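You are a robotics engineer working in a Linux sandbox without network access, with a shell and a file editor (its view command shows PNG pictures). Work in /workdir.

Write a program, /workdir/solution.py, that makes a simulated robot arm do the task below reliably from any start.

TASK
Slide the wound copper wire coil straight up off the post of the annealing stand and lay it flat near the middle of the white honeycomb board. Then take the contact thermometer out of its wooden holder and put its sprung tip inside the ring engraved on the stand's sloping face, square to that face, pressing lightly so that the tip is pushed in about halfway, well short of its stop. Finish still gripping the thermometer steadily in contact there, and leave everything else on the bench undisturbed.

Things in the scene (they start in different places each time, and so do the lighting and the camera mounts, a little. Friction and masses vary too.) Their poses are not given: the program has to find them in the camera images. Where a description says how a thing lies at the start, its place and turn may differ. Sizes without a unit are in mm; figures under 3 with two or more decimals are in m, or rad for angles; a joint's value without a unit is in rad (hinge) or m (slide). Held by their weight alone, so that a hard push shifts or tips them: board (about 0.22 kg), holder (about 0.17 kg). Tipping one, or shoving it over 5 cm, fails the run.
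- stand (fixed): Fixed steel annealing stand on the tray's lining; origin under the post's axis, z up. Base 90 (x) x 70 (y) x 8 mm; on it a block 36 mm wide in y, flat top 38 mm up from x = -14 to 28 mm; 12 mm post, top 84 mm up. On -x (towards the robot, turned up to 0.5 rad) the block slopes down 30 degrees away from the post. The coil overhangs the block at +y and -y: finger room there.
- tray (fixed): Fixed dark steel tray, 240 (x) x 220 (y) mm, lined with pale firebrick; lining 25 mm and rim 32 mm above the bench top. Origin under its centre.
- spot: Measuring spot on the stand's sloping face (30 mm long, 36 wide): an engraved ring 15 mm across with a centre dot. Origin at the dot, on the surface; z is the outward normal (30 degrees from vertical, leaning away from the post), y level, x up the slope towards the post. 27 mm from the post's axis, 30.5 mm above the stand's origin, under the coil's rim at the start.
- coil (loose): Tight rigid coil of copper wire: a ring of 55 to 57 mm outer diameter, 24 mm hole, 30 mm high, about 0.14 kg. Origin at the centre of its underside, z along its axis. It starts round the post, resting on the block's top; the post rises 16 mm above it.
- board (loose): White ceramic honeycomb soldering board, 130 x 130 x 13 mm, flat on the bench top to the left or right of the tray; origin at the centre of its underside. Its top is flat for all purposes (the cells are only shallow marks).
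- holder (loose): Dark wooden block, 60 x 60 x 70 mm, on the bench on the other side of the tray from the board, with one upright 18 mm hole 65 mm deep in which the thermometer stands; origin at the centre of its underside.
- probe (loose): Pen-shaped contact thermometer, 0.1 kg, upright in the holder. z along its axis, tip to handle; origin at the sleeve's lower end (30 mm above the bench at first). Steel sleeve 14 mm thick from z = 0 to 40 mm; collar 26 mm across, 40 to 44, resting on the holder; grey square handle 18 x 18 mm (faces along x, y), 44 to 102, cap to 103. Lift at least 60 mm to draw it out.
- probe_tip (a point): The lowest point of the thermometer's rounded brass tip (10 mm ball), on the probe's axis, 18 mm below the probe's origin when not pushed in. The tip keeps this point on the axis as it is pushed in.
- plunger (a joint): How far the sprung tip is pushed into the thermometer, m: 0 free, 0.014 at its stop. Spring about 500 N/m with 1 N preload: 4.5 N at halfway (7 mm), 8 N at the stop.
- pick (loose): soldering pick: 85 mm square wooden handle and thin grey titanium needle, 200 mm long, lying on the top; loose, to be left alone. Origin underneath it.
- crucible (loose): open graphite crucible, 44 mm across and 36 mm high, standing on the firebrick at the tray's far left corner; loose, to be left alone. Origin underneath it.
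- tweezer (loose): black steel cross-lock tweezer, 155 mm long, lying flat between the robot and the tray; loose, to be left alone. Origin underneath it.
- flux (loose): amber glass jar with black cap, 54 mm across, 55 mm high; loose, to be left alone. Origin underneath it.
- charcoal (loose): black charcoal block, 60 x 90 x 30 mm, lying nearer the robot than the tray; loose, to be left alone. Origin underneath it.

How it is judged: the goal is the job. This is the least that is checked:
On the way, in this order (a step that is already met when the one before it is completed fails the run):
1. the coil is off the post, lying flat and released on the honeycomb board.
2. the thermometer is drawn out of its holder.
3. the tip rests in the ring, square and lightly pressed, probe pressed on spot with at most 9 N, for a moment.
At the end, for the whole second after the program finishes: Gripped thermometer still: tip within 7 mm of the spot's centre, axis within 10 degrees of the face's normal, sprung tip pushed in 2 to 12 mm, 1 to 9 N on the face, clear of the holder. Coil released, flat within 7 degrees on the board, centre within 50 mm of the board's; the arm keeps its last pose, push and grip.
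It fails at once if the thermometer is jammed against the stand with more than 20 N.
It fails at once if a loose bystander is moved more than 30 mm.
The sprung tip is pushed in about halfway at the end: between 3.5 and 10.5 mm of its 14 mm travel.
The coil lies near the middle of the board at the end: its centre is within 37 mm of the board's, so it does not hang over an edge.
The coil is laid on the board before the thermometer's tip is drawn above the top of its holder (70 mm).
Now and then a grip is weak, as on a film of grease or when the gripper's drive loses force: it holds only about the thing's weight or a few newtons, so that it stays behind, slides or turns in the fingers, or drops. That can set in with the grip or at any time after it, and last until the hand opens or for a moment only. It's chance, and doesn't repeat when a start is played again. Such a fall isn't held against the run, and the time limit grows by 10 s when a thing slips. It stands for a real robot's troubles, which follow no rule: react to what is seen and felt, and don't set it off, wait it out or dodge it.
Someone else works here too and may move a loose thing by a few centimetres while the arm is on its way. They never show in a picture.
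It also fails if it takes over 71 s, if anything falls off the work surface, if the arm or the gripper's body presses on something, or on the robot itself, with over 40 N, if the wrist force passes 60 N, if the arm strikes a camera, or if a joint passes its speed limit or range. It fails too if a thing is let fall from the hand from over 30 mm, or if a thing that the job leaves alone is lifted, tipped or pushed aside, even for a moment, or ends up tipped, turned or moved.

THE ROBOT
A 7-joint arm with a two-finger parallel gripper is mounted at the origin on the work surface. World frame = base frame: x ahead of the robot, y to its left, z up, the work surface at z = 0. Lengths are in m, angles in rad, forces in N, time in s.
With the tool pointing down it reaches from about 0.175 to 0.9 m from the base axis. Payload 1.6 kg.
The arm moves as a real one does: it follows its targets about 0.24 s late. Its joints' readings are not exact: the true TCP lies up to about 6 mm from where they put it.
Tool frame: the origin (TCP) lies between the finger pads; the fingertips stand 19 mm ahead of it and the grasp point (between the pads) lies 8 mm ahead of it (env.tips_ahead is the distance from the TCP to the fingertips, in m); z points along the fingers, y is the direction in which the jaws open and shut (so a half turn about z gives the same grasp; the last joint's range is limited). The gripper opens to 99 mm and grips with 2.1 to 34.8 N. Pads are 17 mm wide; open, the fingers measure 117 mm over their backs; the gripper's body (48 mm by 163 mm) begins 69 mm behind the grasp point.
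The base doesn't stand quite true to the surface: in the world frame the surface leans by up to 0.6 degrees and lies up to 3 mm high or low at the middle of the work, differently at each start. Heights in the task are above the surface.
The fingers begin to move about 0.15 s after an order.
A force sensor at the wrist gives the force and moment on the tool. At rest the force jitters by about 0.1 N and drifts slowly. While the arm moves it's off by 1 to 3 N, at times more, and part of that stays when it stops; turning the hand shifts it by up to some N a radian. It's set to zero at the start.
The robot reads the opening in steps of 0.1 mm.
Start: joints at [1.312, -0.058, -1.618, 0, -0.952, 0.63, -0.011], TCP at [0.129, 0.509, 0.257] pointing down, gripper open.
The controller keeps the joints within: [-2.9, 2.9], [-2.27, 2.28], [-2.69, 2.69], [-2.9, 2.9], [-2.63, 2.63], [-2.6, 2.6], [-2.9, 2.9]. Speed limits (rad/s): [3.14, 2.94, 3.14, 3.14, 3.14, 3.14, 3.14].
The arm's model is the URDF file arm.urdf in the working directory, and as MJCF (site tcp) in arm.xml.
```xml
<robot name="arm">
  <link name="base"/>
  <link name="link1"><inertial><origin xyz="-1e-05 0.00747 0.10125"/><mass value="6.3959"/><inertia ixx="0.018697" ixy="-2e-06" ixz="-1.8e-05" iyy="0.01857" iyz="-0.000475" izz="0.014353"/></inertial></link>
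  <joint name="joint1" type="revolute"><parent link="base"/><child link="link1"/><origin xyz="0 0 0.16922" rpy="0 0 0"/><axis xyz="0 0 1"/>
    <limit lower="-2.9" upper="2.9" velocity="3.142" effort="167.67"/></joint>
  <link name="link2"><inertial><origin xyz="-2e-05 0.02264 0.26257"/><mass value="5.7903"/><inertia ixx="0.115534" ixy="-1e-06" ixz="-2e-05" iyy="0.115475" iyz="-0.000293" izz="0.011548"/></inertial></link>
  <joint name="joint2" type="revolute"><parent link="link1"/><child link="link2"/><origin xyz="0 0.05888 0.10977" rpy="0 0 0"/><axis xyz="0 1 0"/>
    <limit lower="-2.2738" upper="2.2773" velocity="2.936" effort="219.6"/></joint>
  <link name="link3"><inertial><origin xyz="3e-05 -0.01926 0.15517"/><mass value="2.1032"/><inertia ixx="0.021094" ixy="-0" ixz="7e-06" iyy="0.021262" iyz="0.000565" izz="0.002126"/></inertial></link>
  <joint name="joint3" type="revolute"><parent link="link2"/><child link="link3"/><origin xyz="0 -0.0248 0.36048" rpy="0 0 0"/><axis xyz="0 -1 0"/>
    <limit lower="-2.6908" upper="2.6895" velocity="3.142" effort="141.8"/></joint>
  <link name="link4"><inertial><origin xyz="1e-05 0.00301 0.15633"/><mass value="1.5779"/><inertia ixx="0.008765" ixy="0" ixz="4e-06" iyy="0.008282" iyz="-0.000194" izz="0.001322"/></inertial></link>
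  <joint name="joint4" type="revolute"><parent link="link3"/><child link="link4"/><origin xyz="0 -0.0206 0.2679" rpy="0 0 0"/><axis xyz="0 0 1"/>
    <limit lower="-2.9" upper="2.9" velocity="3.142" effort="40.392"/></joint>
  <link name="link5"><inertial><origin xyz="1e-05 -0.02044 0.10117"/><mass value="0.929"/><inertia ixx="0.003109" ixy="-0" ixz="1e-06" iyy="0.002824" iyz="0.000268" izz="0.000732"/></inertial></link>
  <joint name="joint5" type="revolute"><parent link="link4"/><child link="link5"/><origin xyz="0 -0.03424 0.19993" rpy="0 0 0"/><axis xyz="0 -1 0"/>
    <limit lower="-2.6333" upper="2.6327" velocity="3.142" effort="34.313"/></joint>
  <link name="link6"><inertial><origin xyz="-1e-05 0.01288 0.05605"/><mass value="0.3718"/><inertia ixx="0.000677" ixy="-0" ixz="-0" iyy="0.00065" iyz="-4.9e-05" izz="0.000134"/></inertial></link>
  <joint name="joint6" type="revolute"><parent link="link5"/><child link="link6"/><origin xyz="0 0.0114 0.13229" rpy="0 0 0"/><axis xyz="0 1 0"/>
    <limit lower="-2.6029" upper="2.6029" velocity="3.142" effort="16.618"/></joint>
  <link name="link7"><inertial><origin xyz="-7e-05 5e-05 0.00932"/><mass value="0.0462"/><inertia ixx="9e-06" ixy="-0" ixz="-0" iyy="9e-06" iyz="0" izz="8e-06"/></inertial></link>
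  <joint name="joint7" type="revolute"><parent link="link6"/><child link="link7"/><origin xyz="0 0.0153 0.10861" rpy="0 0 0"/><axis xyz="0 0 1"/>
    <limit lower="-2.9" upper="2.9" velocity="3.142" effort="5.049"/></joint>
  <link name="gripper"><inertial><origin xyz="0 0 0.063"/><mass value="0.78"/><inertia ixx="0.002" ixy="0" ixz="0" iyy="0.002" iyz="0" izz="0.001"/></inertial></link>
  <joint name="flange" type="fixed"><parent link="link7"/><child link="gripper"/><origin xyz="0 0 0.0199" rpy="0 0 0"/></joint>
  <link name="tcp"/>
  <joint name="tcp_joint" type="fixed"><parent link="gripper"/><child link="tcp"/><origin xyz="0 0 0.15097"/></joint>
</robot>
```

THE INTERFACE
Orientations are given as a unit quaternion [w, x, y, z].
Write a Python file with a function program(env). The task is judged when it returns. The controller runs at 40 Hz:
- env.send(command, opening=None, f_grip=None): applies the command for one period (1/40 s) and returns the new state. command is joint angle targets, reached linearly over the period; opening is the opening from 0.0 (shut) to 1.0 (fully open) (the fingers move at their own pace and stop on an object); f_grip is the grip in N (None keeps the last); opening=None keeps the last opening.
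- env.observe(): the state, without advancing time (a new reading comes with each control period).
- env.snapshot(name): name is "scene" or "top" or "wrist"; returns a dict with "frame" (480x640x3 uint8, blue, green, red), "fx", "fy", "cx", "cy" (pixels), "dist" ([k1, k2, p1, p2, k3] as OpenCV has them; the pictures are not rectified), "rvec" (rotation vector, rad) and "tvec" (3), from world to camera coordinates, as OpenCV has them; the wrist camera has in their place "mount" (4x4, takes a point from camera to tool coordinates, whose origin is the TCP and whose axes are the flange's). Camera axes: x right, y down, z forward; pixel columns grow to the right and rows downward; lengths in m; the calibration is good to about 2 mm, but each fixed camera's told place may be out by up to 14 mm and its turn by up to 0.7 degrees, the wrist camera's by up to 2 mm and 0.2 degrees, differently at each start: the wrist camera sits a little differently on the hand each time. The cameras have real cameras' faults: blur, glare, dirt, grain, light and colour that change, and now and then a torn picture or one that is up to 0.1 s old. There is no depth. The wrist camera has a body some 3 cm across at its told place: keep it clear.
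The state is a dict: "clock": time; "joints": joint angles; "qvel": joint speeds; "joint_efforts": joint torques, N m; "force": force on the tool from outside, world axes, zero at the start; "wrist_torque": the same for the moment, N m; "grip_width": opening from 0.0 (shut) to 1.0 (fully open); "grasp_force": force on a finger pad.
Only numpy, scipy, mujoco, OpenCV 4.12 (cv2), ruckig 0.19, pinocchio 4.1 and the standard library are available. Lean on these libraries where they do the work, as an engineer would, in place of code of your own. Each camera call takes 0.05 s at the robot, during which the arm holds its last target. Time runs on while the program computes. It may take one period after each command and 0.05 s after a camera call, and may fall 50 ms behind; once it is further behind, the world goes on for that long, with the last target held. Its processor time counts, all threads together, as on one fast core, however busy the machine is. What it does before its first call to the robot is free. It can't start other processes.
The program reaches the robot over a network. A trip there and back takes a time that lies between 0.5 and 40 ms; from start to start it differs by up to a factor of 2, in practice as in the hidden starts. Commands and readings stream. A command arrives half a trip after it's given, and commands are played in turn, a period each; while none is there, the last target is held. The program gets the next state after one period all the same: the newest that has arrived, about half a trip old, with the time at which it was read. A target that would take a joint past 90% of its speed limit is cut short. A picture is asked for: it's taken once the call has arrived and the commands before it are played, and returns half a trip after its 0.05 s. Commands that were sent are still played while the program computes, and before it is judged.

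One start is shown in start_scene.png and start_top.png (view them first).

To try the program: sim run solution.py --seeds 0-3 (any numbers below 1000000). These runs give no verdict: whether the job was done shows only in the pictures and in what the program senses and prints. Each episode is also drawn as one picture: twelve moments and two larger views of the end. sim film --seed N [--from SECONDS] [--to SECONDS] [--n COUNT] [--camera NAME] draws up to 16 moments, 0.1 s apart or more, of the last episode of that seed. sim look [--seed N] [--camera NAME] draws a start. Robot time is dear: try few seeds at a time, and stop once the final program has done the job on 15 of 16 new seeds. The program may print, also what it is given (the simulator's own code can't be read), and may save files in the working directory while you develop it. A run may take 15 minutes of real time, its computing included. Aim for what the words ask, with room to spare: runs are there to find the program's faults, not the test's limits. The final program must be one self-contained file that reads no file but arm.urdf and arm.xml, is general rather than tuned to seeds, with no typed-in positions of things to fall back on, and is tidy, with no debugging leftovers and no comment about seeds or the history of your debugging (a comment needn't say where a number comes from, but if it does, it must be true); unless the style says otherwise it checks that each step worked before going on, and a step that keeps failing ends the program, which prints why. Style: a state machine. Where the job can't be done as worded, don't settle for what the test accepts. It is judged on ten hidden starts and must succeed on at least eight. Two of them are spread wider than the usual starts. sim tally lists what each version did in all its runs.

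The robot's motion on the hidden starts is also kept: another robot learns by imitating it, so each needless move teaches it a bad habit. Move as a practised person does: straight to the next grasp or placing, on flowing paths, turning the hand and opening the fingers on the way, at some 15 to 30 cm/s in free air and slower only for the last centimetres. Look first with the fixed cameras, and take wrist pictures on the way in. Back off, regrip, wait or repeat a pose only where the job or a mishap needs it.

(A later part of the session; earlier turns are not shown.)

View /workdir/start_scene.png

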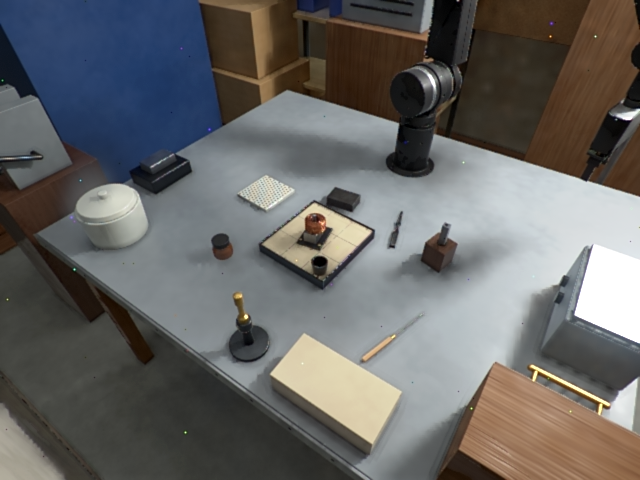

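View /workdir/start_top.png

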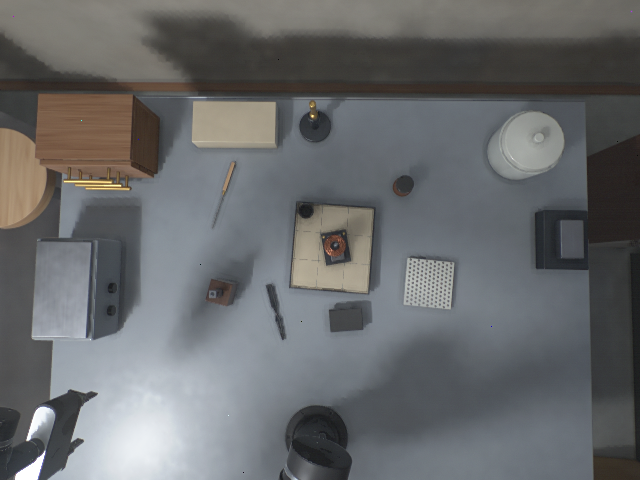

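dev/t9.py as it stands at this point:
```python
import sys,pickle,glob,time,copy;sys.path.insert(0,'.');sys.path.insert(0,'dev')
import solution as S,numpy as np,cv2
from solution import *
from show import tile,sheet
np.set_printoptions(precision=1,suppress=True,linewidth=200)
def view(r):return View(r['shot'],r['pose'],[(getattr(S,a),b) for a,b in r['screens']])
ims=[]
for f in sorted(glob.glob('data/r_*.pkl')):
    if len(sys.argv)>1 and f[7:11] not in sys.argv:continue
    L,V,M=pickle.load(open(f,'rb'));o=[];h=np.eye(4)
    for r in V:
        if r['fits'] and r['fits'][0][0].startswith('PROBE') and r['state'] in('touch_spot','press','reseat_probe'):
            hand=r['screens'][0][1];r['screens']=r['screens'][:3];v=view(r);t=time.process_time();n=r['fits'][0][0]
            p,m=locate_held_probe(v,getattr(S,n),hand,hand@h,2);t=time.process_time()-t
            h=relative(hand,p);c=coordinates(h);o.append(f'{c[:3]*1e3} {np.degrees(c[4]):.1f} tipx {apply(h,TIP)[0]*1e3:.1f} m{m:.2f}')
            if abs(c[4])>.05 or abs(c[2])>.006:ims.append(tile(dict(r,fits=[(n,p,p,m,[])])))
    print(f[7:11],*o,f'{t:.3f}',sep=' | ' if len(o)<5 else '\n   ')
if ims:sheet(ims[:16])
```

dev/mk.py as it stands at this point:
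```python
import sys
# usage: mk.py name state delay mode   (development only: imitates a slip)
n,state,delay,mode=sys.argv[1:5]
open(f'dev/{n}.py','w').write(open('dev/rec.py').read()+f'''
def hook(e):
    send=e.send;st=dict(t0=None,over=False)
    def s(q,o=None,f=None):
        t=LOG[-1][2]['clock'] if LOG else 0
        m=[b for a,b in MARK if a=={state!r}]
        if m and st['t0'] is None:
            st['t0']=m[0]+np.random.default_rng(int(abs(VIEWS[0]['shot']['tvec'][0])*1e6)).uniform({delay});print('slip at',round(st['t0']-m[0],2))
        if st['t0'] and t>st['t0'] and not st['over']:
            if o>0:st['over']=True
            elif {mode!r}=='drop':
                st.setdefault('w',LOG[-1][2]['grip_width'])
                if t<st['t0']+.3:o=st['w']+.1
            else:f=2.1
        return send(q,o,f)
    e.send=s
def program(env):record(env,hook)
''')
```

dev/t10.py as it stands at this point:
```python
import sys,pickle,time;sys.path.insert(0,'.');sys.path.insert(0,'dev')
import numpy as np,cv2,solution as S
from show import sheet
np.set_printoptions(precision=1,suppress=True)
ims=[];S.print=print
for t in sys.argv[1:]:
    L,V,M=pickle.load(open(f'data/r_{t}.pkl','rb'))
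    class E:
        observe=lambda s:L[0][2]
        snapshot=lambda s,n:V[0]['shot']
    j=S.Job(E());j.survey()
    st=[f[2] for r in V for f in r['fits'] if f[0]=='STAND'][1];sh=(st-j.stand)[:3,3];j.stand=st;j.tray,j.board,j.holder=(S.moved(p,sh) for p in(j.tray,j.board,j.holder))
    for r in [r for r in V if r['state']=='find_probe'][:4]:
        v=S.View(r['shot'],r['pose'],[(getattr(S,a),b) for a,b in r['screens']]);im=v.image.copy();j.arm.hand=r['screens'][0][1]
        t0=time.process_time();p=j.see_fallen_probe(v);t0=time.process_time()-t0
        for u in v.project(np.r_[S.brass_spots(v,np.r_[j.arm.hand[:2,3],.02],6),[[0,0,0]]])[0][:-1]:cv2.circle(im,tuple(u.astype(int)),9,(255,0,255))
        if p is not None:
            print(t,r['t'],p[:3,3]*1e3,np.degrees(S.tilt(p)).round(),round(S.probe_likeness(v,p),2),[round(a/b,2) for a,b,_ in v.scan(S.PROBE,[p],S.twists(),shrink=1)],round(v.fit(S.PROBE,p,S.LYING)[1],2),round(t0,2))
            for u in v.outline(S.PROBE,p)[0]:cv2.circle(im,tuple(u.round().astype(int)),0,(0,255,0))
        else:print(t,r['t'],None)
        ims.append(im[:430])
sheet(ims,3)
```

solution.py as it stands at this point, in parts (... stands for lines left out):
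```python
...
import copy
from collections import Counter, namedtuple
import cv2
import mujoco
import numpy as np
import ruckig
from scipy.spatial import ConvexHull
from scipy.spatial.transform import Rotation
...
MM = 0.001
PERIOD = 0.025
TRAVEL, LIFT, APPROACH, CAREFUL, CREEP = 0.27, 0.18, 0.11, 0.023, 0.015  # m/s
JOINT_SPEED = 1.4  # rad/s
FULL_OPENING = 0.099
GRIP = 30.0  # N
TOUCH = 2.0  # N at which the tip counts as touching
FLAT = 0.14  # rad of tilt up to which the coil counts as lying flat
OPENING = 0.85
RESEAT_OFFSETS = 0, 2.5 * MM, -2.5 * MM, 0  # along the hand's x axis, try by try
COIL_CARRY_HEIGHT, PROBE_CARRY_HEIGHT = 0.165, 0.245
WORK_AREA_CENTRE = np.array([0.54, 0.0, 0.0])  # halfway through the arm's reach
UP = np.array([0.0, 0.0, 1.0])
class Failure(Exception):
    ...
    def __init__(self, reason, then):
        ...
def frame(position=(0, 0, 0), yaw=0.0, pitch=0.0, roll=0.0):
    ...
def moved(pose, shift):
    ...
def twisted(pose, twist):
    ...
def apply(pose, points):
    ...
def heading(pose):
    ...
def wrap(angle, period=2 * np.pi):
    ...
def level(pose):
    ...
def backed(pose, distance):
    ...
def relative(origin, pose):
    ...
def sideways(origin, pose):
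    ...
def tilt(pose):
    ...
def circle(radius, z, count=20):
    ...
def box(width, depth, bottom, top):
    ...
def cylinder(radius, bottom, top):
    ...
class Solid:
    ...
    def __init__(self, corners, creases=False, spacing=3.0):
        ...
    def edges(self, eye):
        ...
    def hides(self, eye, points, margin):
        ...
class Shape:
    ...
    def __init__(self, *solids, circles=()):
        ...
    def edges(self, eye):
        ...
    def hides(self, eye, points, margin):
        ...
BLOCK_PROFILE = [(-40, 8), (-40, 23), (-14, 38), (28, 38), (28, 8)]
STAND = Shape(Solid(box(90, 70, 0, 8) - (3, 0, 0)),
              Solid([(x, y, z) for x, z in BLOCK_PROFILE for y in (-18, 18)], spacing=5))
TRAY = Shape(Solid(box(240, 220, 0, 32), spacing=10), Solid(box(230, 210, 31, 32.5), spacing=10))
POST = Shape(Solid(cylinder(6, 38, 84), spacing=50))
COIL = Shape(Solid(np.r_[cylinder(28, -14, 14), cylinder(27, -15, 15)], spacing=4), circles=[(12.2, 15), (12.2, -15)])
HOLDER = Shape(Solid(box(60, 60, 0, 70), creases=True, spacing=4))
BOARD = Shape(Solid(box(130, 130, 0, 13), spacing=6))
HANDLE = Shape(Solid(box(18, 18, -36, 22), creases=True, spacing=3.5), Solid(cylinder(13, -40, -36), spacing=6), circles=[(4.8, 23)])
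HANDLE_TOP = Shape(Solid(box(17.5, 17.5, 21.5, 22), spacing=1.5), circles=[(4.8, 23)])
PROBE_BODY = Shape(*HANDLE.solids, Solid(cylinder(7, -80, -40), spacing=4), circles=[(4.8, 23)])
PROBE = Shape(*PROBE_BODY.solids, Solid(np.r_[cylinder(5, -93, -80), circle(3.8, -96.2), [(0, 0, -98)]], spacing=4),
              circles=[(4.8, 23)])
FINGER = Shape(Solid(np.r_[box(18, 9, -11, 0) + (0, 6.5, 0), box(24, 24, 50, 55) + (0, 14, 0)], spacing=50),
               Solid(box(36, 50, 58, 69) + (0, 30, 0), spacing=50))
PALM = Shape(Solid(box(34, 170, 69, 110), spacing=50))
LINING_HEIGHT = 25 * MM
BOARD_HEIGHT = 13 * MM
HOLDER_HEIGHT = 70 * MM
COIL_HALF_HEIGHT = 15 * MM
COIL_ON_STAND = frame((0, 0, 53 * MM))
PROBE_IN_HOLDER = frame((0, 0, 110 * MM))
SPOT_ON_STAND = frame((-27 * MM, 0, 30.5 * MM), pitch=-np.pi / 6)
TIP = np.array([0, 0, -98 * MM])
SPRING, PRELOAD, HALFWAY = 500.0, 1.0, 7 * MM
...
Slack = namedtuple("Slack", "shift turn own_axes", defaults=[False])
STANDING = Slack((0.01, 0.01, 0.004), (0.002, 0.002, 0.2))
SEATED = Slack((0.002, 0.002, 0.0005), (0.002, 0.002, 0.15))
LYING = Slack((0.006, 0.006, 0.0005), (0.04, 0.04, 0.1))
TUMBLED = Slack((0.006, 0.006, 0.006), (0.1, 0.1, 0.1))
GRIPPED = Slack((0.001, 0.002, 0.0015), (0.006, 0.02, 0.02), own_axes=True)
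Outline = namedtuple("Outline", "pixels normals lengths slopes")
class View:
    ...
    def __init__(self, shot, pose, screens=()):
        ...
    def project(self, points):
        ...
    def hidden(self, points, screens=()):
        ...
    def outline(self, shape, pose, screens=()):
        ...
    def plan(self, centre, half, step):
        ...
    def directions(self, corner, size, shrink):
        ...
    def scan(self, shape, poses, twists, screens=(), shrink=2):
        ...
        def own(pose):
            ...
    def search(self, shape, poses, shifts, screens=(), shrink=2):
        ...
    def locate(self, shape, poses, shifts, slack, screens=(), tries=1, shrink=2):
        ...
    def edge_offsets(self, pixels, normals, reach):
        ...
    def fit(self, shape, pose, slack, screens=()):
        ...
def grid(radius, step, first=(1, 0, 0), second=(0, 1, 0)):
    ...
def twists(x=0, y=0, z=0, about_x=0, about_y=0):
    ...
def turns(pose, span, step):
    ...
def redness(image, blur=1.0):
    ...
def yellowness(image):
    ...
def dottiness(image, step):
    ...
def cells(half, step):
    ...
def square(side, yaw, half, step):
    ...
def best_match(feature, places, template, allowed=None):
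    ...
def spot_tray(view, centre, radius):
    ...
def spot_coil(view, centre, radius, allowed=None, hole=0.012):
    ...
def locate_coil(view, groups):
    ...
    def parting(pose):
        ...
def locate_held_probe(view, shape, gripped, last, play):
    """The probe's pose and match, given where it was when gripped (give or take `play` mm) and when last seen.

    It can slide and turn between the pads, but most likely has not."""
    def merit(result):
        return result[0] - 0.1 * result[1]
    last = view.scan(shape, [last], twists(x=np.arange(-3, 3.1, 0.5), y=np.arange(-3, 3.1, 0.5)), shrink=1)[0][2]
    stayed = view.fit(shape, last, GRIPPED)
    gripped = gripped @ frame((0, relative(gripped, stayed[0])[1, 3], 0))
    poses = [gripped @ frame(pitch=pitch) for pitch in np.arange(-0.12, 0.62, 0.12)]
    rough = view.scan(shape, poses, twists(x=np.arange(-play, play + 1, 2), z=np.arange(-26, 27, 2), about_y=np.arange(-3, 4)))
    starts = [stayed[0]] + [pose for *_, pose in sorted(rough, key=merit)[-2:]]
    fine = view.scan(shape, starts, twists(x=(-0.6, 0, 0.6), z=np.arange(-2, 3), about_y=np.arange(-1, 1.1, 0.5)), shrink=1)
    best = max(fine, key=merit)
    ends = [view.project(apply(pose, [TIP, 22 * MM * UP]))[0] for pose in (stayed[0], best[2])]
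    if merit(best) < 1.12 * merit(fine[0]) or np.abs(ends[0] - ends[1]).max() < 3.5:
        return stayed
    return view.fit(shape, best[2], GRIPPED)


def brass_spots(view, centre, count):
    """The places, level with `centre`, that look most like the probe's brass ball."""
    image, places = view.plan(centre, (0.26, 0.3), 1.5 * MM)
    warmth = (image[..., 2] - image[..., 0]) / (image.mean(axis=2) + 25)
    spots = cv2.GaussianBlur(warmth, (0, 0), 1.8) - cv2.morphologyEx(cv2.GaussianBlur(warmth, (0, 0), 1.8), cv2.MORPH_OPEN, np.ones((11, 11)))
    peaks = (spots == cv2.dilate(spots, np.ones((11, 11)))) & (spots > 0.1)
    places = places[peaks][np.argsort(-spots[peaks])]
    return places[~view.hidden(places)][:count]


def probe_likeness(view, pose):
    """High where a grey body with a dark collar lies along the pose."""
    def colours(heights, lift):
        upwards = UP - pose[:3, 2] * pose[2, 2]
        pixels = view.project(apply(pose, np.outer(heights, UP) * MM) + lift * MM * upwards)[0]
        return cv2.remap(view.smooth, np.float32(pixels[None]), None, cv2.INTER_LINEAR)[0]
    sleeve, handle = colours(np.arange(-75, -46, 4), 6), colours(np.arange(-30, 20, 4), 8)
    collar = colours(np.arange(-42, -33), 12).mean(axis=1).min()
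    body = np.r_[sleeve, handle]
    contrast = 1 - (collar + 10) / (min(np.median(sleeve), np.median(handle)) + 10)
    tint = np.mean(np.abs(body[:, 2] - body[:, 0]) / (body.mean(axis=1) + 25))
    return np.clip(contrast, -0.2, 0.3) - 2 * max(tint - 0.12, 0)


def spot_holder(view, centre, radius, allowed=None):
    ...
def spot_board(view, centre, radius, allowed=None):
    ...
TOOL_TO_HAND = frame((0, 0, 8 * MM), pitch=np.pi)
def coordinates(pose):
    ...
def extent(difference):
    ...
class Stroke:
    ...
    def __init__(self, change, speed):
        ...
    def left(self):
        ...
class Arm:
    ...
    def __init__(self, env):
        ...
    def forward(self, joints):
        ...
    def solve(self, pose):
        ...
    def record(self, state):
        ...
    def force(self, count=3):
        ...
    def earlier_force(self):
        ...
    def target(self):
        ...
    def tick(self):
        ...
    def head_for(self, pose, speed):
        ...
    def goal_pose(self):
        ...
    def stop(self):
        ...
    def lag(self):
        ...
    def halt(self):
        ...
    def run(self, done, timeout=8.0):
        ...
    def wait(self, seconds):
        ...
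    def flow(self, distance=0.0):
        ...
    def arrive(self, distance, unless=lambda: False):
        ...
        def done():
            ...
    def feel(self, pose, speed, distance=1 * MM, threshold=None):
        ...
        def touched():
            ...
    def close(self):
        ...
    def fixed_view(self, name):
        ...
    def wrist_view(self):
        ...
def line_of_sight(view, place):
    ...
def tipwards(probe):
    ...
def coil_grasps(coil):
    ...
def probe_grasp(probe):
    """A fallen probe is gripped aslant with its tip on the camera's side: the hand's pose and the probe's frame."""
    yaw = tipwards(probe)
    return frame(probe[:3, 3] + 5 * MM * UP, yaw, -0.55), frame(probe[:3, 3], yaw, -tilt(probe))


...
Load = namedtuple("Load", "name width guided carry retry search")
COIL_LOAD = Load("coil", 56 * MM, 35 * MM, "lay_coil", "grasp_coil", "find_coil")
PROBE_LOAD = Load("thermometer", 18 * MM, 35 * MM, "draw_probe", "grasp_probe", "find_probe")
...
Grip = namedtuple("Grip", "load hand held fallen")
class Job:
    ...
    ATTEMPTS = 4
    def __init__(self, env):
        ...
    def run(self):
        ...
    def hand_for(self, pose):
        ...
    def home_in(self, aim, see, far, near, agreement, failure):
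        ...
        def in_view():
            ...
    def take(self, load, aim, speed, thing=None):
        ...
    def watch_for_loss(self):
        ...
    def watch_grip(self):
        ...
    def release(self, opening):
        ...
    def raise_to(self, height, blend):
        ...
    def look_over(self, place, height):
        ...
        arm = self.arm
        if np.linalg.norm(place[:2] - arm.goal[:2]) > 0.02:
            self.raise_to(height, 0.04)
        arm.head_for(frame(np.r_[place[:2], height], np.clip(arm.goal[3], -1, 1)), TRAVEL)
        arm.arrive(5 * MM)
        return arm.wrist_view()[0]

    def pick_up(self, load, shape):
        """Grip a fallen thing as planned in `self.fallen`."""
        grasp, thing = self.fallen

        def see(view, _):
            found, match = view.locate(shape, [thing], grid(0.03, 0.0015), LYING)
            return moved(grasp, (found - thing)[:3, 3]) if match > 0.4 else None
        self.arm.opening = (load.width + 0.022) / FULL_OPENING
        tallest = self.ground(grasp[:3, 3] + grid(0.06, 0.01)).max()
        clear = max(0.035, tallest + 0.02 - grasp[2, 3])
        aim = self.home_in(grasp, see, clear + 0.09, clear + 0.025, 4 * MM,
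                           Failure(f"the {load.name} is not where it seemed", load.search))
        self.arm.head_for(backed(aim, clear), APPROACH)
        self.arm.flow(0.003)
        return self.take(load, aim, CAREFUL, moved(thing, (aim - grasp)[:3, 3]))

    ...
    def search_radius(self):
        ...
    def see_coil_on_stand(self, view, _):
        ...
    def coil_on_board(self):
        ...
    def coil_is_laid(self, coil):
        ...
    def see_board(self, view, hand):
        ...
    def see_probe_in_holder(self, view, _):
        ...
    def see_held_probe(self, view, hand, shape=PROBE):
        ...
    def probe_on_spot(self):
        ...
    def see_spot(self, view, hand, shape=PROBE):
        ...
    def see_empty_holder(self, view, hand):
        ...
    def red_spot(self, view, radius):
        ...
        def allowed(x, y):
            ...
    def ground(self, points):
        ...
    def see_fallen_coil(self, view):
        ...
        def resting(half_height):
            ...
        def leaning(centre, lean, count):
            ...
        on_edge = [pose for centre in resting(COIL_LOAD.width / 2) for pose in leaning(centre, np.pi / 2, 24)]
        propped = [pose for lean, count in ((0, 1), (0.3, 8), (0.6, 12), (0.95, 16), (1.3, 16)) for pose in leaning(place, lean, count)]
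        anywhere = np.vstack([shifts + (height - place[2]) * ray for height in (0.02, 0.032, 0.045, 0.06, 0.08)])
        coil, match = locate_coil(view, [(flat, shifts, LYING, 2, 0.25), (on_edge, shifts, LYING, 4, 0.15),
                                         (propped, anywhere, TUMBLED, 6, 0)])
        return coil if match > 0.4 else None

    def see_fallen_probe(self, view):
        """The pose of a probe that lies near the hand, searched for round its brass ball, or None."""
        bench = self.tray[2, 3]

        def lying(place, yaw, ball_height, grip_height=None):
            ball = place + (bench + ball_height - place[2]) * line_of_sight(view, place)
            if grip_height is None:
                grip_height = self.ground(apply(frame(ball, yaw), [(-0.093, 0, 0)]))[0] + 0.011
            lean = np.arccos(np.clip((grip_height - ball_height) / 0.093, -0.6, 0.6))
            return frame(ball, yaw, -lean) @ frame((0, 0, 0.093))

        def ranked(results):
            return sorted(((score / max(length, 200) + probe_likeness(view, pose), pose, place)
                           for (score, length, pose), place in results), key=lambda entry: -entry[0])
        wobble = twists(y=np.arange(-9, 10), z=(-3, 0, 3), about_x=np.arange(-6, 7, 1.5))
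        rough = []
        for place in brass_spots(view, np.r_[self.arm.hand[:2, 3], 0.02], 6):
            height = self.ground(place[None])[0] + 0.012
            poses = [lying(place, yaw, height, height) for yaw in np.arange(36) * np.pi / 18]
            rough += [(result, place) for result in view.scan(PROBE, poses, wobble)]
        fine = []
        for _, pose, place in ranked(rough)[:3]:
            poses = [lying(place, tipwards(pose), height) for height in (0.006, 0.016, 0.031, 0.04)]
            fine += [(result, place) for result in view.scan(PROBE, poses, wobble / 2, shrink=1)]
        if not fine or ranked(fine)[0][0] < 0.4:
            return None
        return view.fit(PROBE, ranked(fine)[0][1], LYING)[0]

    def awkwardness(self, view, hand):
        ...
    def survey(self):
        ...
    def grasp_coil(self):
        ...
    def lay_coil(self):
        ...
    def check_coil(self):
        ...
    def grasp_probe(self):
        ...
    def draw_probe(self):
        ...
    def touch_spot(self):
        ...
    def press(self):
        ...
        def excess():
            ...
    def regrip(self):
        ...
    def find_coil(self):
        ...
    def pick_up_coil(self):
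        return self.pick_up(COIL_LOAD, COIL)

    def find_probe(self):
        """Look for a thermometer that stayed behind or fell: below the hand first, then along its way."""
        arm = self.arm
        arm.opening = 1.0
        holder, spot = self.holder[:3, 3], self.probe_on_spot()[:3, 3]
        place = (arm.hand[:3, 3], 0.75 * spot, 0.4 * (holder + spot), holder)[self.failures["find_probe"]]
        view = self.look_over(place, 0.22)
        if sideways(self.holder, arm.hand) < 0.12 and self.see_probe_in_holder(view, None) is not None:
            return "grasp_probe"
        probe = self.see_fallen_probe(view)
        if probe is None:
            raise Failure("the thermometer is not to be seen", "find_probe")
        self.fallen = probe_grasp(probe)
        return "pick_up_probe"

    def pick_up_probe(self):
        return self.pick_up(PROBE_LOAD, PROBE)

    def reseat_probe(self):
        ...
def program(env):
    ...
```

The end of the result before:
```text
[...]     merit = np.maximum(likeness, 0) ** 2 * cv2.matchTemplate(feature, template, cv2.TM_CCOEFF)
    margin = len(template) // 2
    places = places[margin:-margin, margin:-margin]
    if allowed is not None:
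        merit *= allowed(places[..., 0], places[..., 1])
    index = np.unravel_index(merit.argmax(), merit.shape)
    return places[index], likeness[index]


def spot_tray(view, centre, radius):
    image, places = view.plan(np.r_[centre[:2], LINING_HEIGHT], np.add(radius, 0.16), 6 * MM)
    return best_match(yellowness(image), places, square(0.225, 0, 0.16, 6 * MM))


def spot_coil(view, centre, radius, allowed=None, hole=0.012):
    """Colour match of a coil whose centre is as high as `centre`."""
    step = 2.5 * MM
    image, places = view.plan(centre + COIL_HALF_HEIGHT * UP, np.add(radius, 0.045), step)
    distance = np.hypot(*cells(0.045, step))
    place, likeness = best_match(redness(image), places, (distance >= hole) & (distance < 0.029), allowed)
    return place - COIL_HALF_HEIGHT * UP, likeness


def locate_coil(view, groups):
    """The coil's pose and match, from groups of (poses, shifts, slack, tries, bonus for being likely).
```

```bash
cd /workdir; python - <<'E'
s=open('solution.py').read()
def rep(a,b):
    global s
    assert s.count(a)==1,(s.count(a),a)
    s=s.replace(a,b)
def between(a,b,new):
    global s
    i=s.index(a);j=s.index(b,i);s=s[:i]+new+s[j:]
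rep("twists(x=np.arange(-3, 3.1, 0.5), y=np.arange(-3, 3.1, 0.5))","twists(x=(-0.7, 0, 0.7), y=np.arange(-3, 3.1, 0.5))")
between("def brass_spots(","def probe_likeness",'''def brass_spots(view, centre, radius, count):
    """The places, level with `centre`, that look most like the probe's brass ball."""
    image, places = view.plan(centre, (radius, radius), 1.5 * MM)
    warmth = cv2.GaussianBlur((image[..., 2] - image[..., 0]) / (image.mean(axis=2) + 25), (0, 0), 1.8)
    spots = cv2.morphologyEx(warmth, cv2.MORPH_TOPHAT, np.ones((11, 11)))
    peaks = (spots == cv2.dilate(spots, np.ones((11, 11)))) & (spots > 0.1)
    places = places[peaks][np.argsort(-spots[peaks])]
    return places[~view.hidden(places)][:count]


''')
rep('''    def see_fallen_probe(self, view):
        """The pose of a probe that lies near the hand, searched for round its brass ball, or None."""''','''    def see_fallen_probe(self, view, centre, radius, candidates):
        """The pose of a fallen probe whose brass ball lies within `radius` of `centre`, or None."""''')
rep("brass_spots(view, np.r_[self.arm.hand[:2, 3], 0.02], 6)","brass_spots(view, centre, radius, candidates)")
rep('''        if not fine or ranked(fine)[0][0] < 0.4:
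            return None
        return view.fit(PROBE, ranked(fine)[0][1], LYING)[0]
''','''        if not fine:
            return None
        merit, probe, _ = ranked(fine)[0]
        probe, match = view.fit(PROBE, probe, LYING)
        return probe if merit > 0.5 and match > 0.33 else None
''')
rep("probe = self.see_fallen_probe(view)","probe = self.see_fallen_probe(view, np.r_[place[:2], 0.02], 0.28, 6)")
rep("    yaw = tipwards(probe)\n","    bearing = np.arctan2(probe[1, 3], probe[0, 3])\n    yaw = bearing + np.clip(wrap(tipwards(probe) - bearing), -2.65, 2.65)\n")
between("    def pick_up(self","        self.arm.opening = (load.width + 0.022)",'''    def pick_up(self, load, replan):
        """Grip a fallen thing as planned in `self.fallen`; `replan` gives a better plan from a picture, or None."""
        def see(view, _):
            plan = replan(view)
            self.fallen = plan or self.fallen
            return plan and plan[0]
        grasp = self.fallen[0]
''')
rep("moved(thing, (aim - grasp)[:3, 3]))","self.fallen[1])")
rep("        return self.pick_up(COIL_LOAD, COIL)",'''        def replan(view):
            coil, match = view.locate(COIL, [self.fallen[1]], grid(0.03, 0.0015), LYING)
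            shift = (coil - self.fallen[1])[:3, 3]
            return [moved(pose, shift) for pose in self.fallen] if match > 0.4 else None
        return self.pick_up(COIL_LOAD, replan)''')
rep("        return self.pick_up(PROBE_LOAD, PROBE)",'''        def replan(view):
            probe = self.see_fallen_probe(view, apply(self.fallen[1], TIP), 0.045, 2)
            return None if probe is None else probe_grasp(probe)
        return self.pick_up(PROBE_LOAD, replan)''')
rep("    yaw = bearing + np.clip","    yaw = bearing + np.clip")
rep("np.arccos(np.clip((grip_height","np.arccos(np.clip((grip_height")
open('solution.py','w').write(s)
t=open('dev/t10.py').read()
t=t.replace("j.see_fallen_probe(v)","j.see_fallen_probe(v,np.r_[j.arm.hand[:2,3],.02],.28,6)").replace(".02],6)",".02],.28,6)")
open('dev/t10.py','w').write(t)
E
python dev/t9.py | grep '|.*|' | cut -c1-150; python dev/t10.py dd45 14ec f26f 937e; python dev/mk.py dp touch_spot 0.5,2.5 drop; sim run dev/dp.py --seeds 31-34 | grep -v drawn
```

```text
0afa | [ 0.1 -0.9 -0.4] 0.6 tipx -0.9 m0.63 | [ 0.1 -0.8 -0.7] 0.8 tipx -1.3 m0.56 | [ 0.1 -0.8 -0.8] 1.3 tipx -2.1 m0.52 | 0.032
0de8 | [-0.1 -0.7  0.7] -0.2 tipx 0.1 m0.62 | [-0.  -1.1  0.8] -0.2 tipx 0.3 m0.63 | [ 0.  -0.7  0.9] 0.3 tipx -0.5 m0.68 | 0.033
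13f9 | [-1.  -0.4 -0. ] 0.5 tipx -1.8 m0.55 | [-1.5 -0.3 -0.7] 0.6 tipx -2.5 m0.58 | [-2.  -0.4 -1.5] 1.0 tipx -3.7 m0.57 | 0.032
185b | [-0.3 -0.4 -0.3] -0.5 tipx 0.6 m0.60 | [-0.6 -0.5 -0.9] -0.5 tipx 0.2 m0.63 | [-0.7 -0.4 -0.8] -0.3 tipx -0.3 m0.64 | 0.032
1c4d | [-2.5 -0.4  0.5] -3.0 tipx 2.5 m0.49 | [-2.5 -0.2  0.5] -2.8 tipx 2.3 m0.53 | [-2.6 -0.1  0.6] -2.4 tipx 1.6 m0.49 | 0.039
2753 | [-1.  -0.6  0.1] 0.1 tipx -1.3 m0.54 | [-1.6 -0.6 -0.2] -0.3 tipx -1.1 m0.60 | [-1.9 -0.7 -0.9] -0.0 tipx -1.8 m0.60 | 0.028
2daa | [-0.9 -0.1  0.5] -0.4 tipx -0.3 m0.54 | [-1.2 -0.1  0.1] -0.4 tipx -0.5 m0.59 | [-1.9  0.   0.2] 0.2 tipx -2.3 m0.67 | 0.033
4453 | [-0.2  1.  -1. ] 0.4 tipx -1.0 m0.64 | [-0.2  1.1 -1.6] 0.9 tipx -1.7 m0.67 | [-0.3  1.2 -1.8] 1.2 tipx -2.3 m0.61 | 0.032
4bc6 | [-1.   0.7 -0.6] 0.9 tipx -2.5 m0.55 | [-1.5  0.8 -1.2] 1.0 tipx -3.3 m0.57 | [-2.5  1.  -1.2] 1.5 tipx -5.0 m0.61 | 0.037
937e | [-0.7  0.7  0.6] -0.3 tipx -0.2 m0.54 | [-0.6  0.8  0.8] -0.6 tipx 0.5 m0.58 | 0.035
9957 | [-0.8  0.3  0. ] 0.0 tipx -0.8 m0.52 | [-1.2  0.3  0. ] -0.4 tipx -0.6 m0.56 | [-2.6  0.6 -5.6] 1.3 tipx -4.8 m0.57 | 0.040
9b35 | [-0.7  0.3 -0.1] -0.3 tipx -0.3 m0.60 | [-1.5  0.6 -0.1] -1.0 tipx 0.2 m0.59 | [-1.6  0.8 -0.3] -0.9 tipx -0.1 m0.53 | 0.033
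bac0 | [-0.5  0.4 -0.6] 0.1 tipx -0.7 m0.59 | [-2.1  0.5 -1.4] -2.0 tipx 1.2 m0.52 | [-2.2  0.6 -2. ] -1.4 tipx 0.2 m0.60 | 0.031
d2d5 | [-1.  -0.5  0.3] 0.2 tipx -1.3 m0.58 | [-1.1 -0.8  0.2] 0.4 tipx -1.7 m0.65 | [-1.  -0.8  0. ] 0.5 tipx -2.0 m0.61 | 0.033
d97c | [ 0.  -0.8 -0.1] 0.4 tipx -0.6 m0.62 | [ 0.  -0.5 -0. ] 0.5 tipx -0.9 m0.55 | [-2.8 -0.7  0.7] -3.8 tipx 3.6 m0.52 | 0.035
dbaa | [-0.5  1.1 -0.3] 0.3 tipx -1.0 m0.62 | [-0.7  1.2 -0.3] 0.2 tipx -1.1 m0.57 | [-0.3  1.2 -0.1] 0.2 tipx -0.5 m0.66 | 0.033
dd45 | [-0.5 -1.4 -0.2] -0.1 tipx -0.4 m0.50 | [-0.6 -1.5 -0.1] -0.3 tipx 0.0 m0.48 | 0.033
e037 | [-0.7 -1.  -0.6] 0.8 tipx -2.2 m0.68 | [-1.3 -0.8 -1.2] 1.1 tipx -3.2 m0.66 | [-2.1 -1.  -1.4] 0.9 tipx -3.6 m0.67 | 0.032
ece9 | [-0.7 -0.2 -0.3] 0.0 tipx -0.7 m0.48 | [-1.4 -0.2 -0.4] -0.7 tipx -0.2 m0.59 | [-1.7 -0.1 -1. ] -0.5 tipx -0.9 m0.68 | 0.031
f26f | [-0.6 -0.4 -0.4] 0.7 tipx -1.8 m0.56 | [-0.3  0.8 -0.6] 0.3 tipx -0.8 m0.22 | [ 5.3 -2.2  6.3] 31.5 tipx -45.8 m0.30 | 0.039
f4cb | [-0.3  0.3  0.4] 1.0 tipx -2.1 m0.64 | [-2.3  0.3 -0.2] -1.5 tipx 0.2 m0.54 | [-2.4  0.5 -0.1] -1.2 tipx -0.4 m0.51 | 0.031
f66b | [-1.1 -0.3  0.1] -0.2 tipx -0.7 m0.58 | [-1.2 -0.2 -0.3] -0.1 tipx -1.1 m0.64 | [-1.4 -0.2 -0.3] 0.3 tipx -2.0 m0.60 | 0.032
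f75e | [-0.7 -1.5 -0.3] 0.1 tipx -0.8 m0.62 | [-1.2 -1.2 -0.9] -0.1 tipx -1.0 m0.68 | [-2.  -1.2 -1.4] 0.2 tipx -2.3 m0.64 | 0.031
dd45 19.3917 [377.7   9.3  11.1] 93.0 0.29 [np.float64(0.41)] 0.46 0.45
dd45 24.95 [378.4   8.7  11.1] 93.0 0.29 [np.float64(0.34)] 0.39 0.31
dd45 26.5333 [378.4   9.5  11.1] 93.0 0.26 [np.float64(0.44)] 0.48 0.39
dd45 28.3167 None
14ec 17.2417 [285.5 139.8  12.6] 93.0 0.27 [np.float64(0.36)] 0.37 0.56
14ec 24.5333 [271.5 140.8  12.7] 87.0 0.24 [np.float64(0.52)] 0.55 0.61
14ec 31.8083 [270.6 140.9  12.7] 87.0 0.24 [np.float64(0.52)] 0.54 0.59
14ec 37.875 [270.8 140.   12.6] 87.0 -0.2 [np.float64(0.44)] 0.57 0.48
f26f 18.8833 [404.2 -90.8  11.1] 87.0 0.3 [np.float64(0.35)] 0.52 0.38
937e 16.9833 None
937e 23.9833 [ 404.7 -215.1    9.3] 93.0 0.3 [np.float64(0.35)] 0.39 0.57
937e 31.7 None
937e 33.725 None
seed 31: ran (44.25 s, 0.39 s of it while the program computed)
  peaks (forces smoothed over 0.04 s; joint_speed as a share of its limit): {'wrist_N': 16.34, 'joint_speed': 0.47}; upsets: ['board was moved 18 mm at 7.1 s']
  printed:
    slip at 1.79
    18.2 s, touch_spot: the thermometer slipped out of the fingers
    30.2 s, touch_spot: the tip does not bear on the stand
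    35.4 s, reseat_probe: the thermometer does not enter its holder
    37.9 s, reseat_probe: the thermometer does not enter its holder
    40.4 s, reseat_probe: the thermometer does not enter its holder
    42.9 s, reseat_probe: the thermometer does not enter its holder
    Giving up: reseat_probe keeps failing.
    tag dd45 survey@0.0 grasp_coil@0.1 lay_coil@5.4 check_coil@9.7 grasp_probe@9.8 draw_probe@15.1 touch_spot@15.8 find_probe@18.2 pick_up_probe@19.4 draw_probe@24.2 touch_spot@25.4 reseat_probe@30.2 reseat_probe@35.4 reseat_probe@37.9 reseat_probe@40.4
seed 32: ran (46.49 s, 0.49 s of it while the program computed)
  peaks (forces smoothed over 0.04 s; joint_speed as a share of its limit): {'wrist_N': 14.73, 'joint_speed': 0.45}
  printed:
    slip at 0.6
    16.2 s, touch_spot: the thermometer slipped out of the fingers
    29.7 s, touch_spot: the tip does not bear on the stand
    45.2 s: done.
    tag 14ec survey@0.0 grasp_coil@0.1 lay_coil@5.0 check_coil@9.1 grasp_probe@9.2 draw_probe@14.2 touch_spot@15.0 find_probe@16.2 pick_up_probe@17.3 draw_probe@22.9 touch_spot@24.2 reseat_probe@29.7 grasp_probe@36.0 draw_probe@39.6 touch_spot@40.3 press@43.7
seed 33: ran (41.22 s, 1.37 s of it while the program computed)
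  peaks (forces smoothed over 0.04 s; joint_speed as a share of its limit): {'wrist_N': 12.87, 'joint_speed': 0.45}; upsets: ['board was moved 18 mm at 7.0 s']
  printed:
    slip at 1.51
    18.0 s, touch_spot: the thermometer has shifted in the fingers
    18.1 s, reseat_probe: the thermometer slipped out of the fingers
    23.1 s, pick_up_probe: the fingers met something on the way to the thermometer
    24.5 s, find_probe: the thermometer is not to be seen
    29.0 s, pick_up_probe: the fingers met something on the way to the thermometer
    34.4 s, pick_up_probe: the fingers met something on the way to the thermometer
    39.9 s, pick_up_probe: the fingers met something on the way to the thermometer
    Giving up: pick_up_probe keeps failing.
    tag f26f survey@0.0 grasp_coil@0.1 lay_coil@5.4 check_coil@9.6 grasp_probe@9.7 draw_probe@15.1 touch_spot@15.9 reseat_probe@18.0 find_probe@18.1 pick_up_probe@19.2 find_probe@23.1 find_probe@24.5 pick_up_probe@25.5 find_probe@29.0 pick_up_probe@31.0 find_probe@34.4 pick_up_probe@36.4
seed 34: ran (47.88 s, 0.48 s of it while the program computed)
  peaks (forces smoothed over 0.04 s; joint_speed as a share of its limit): {'wrist_N': 15.7, 'joint_speed': 0.45}
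  printed:
    slip at 2.14
    18.9 s, touch_spot: the thermometer slipped out of the fingers
    31.1 s, touch_spot: the tip does not bear on the stand
    46.5 s: done.
    tag 937e survey@0.0 grasp_coil@0.1 lay_coil@5.6 check_coil@10.0 grasp_probe@10.1 draw_probe@15.4 touch_spot@16.1 find_probe@18.9 pick_up_probe@20.1 draw_probe@25.0 touch_spot@26.3 reseat_probe@31.1 grasp_probe@37.4 draw_probe@41.1 touch_spot@41.8 press@45.0
4 run
```

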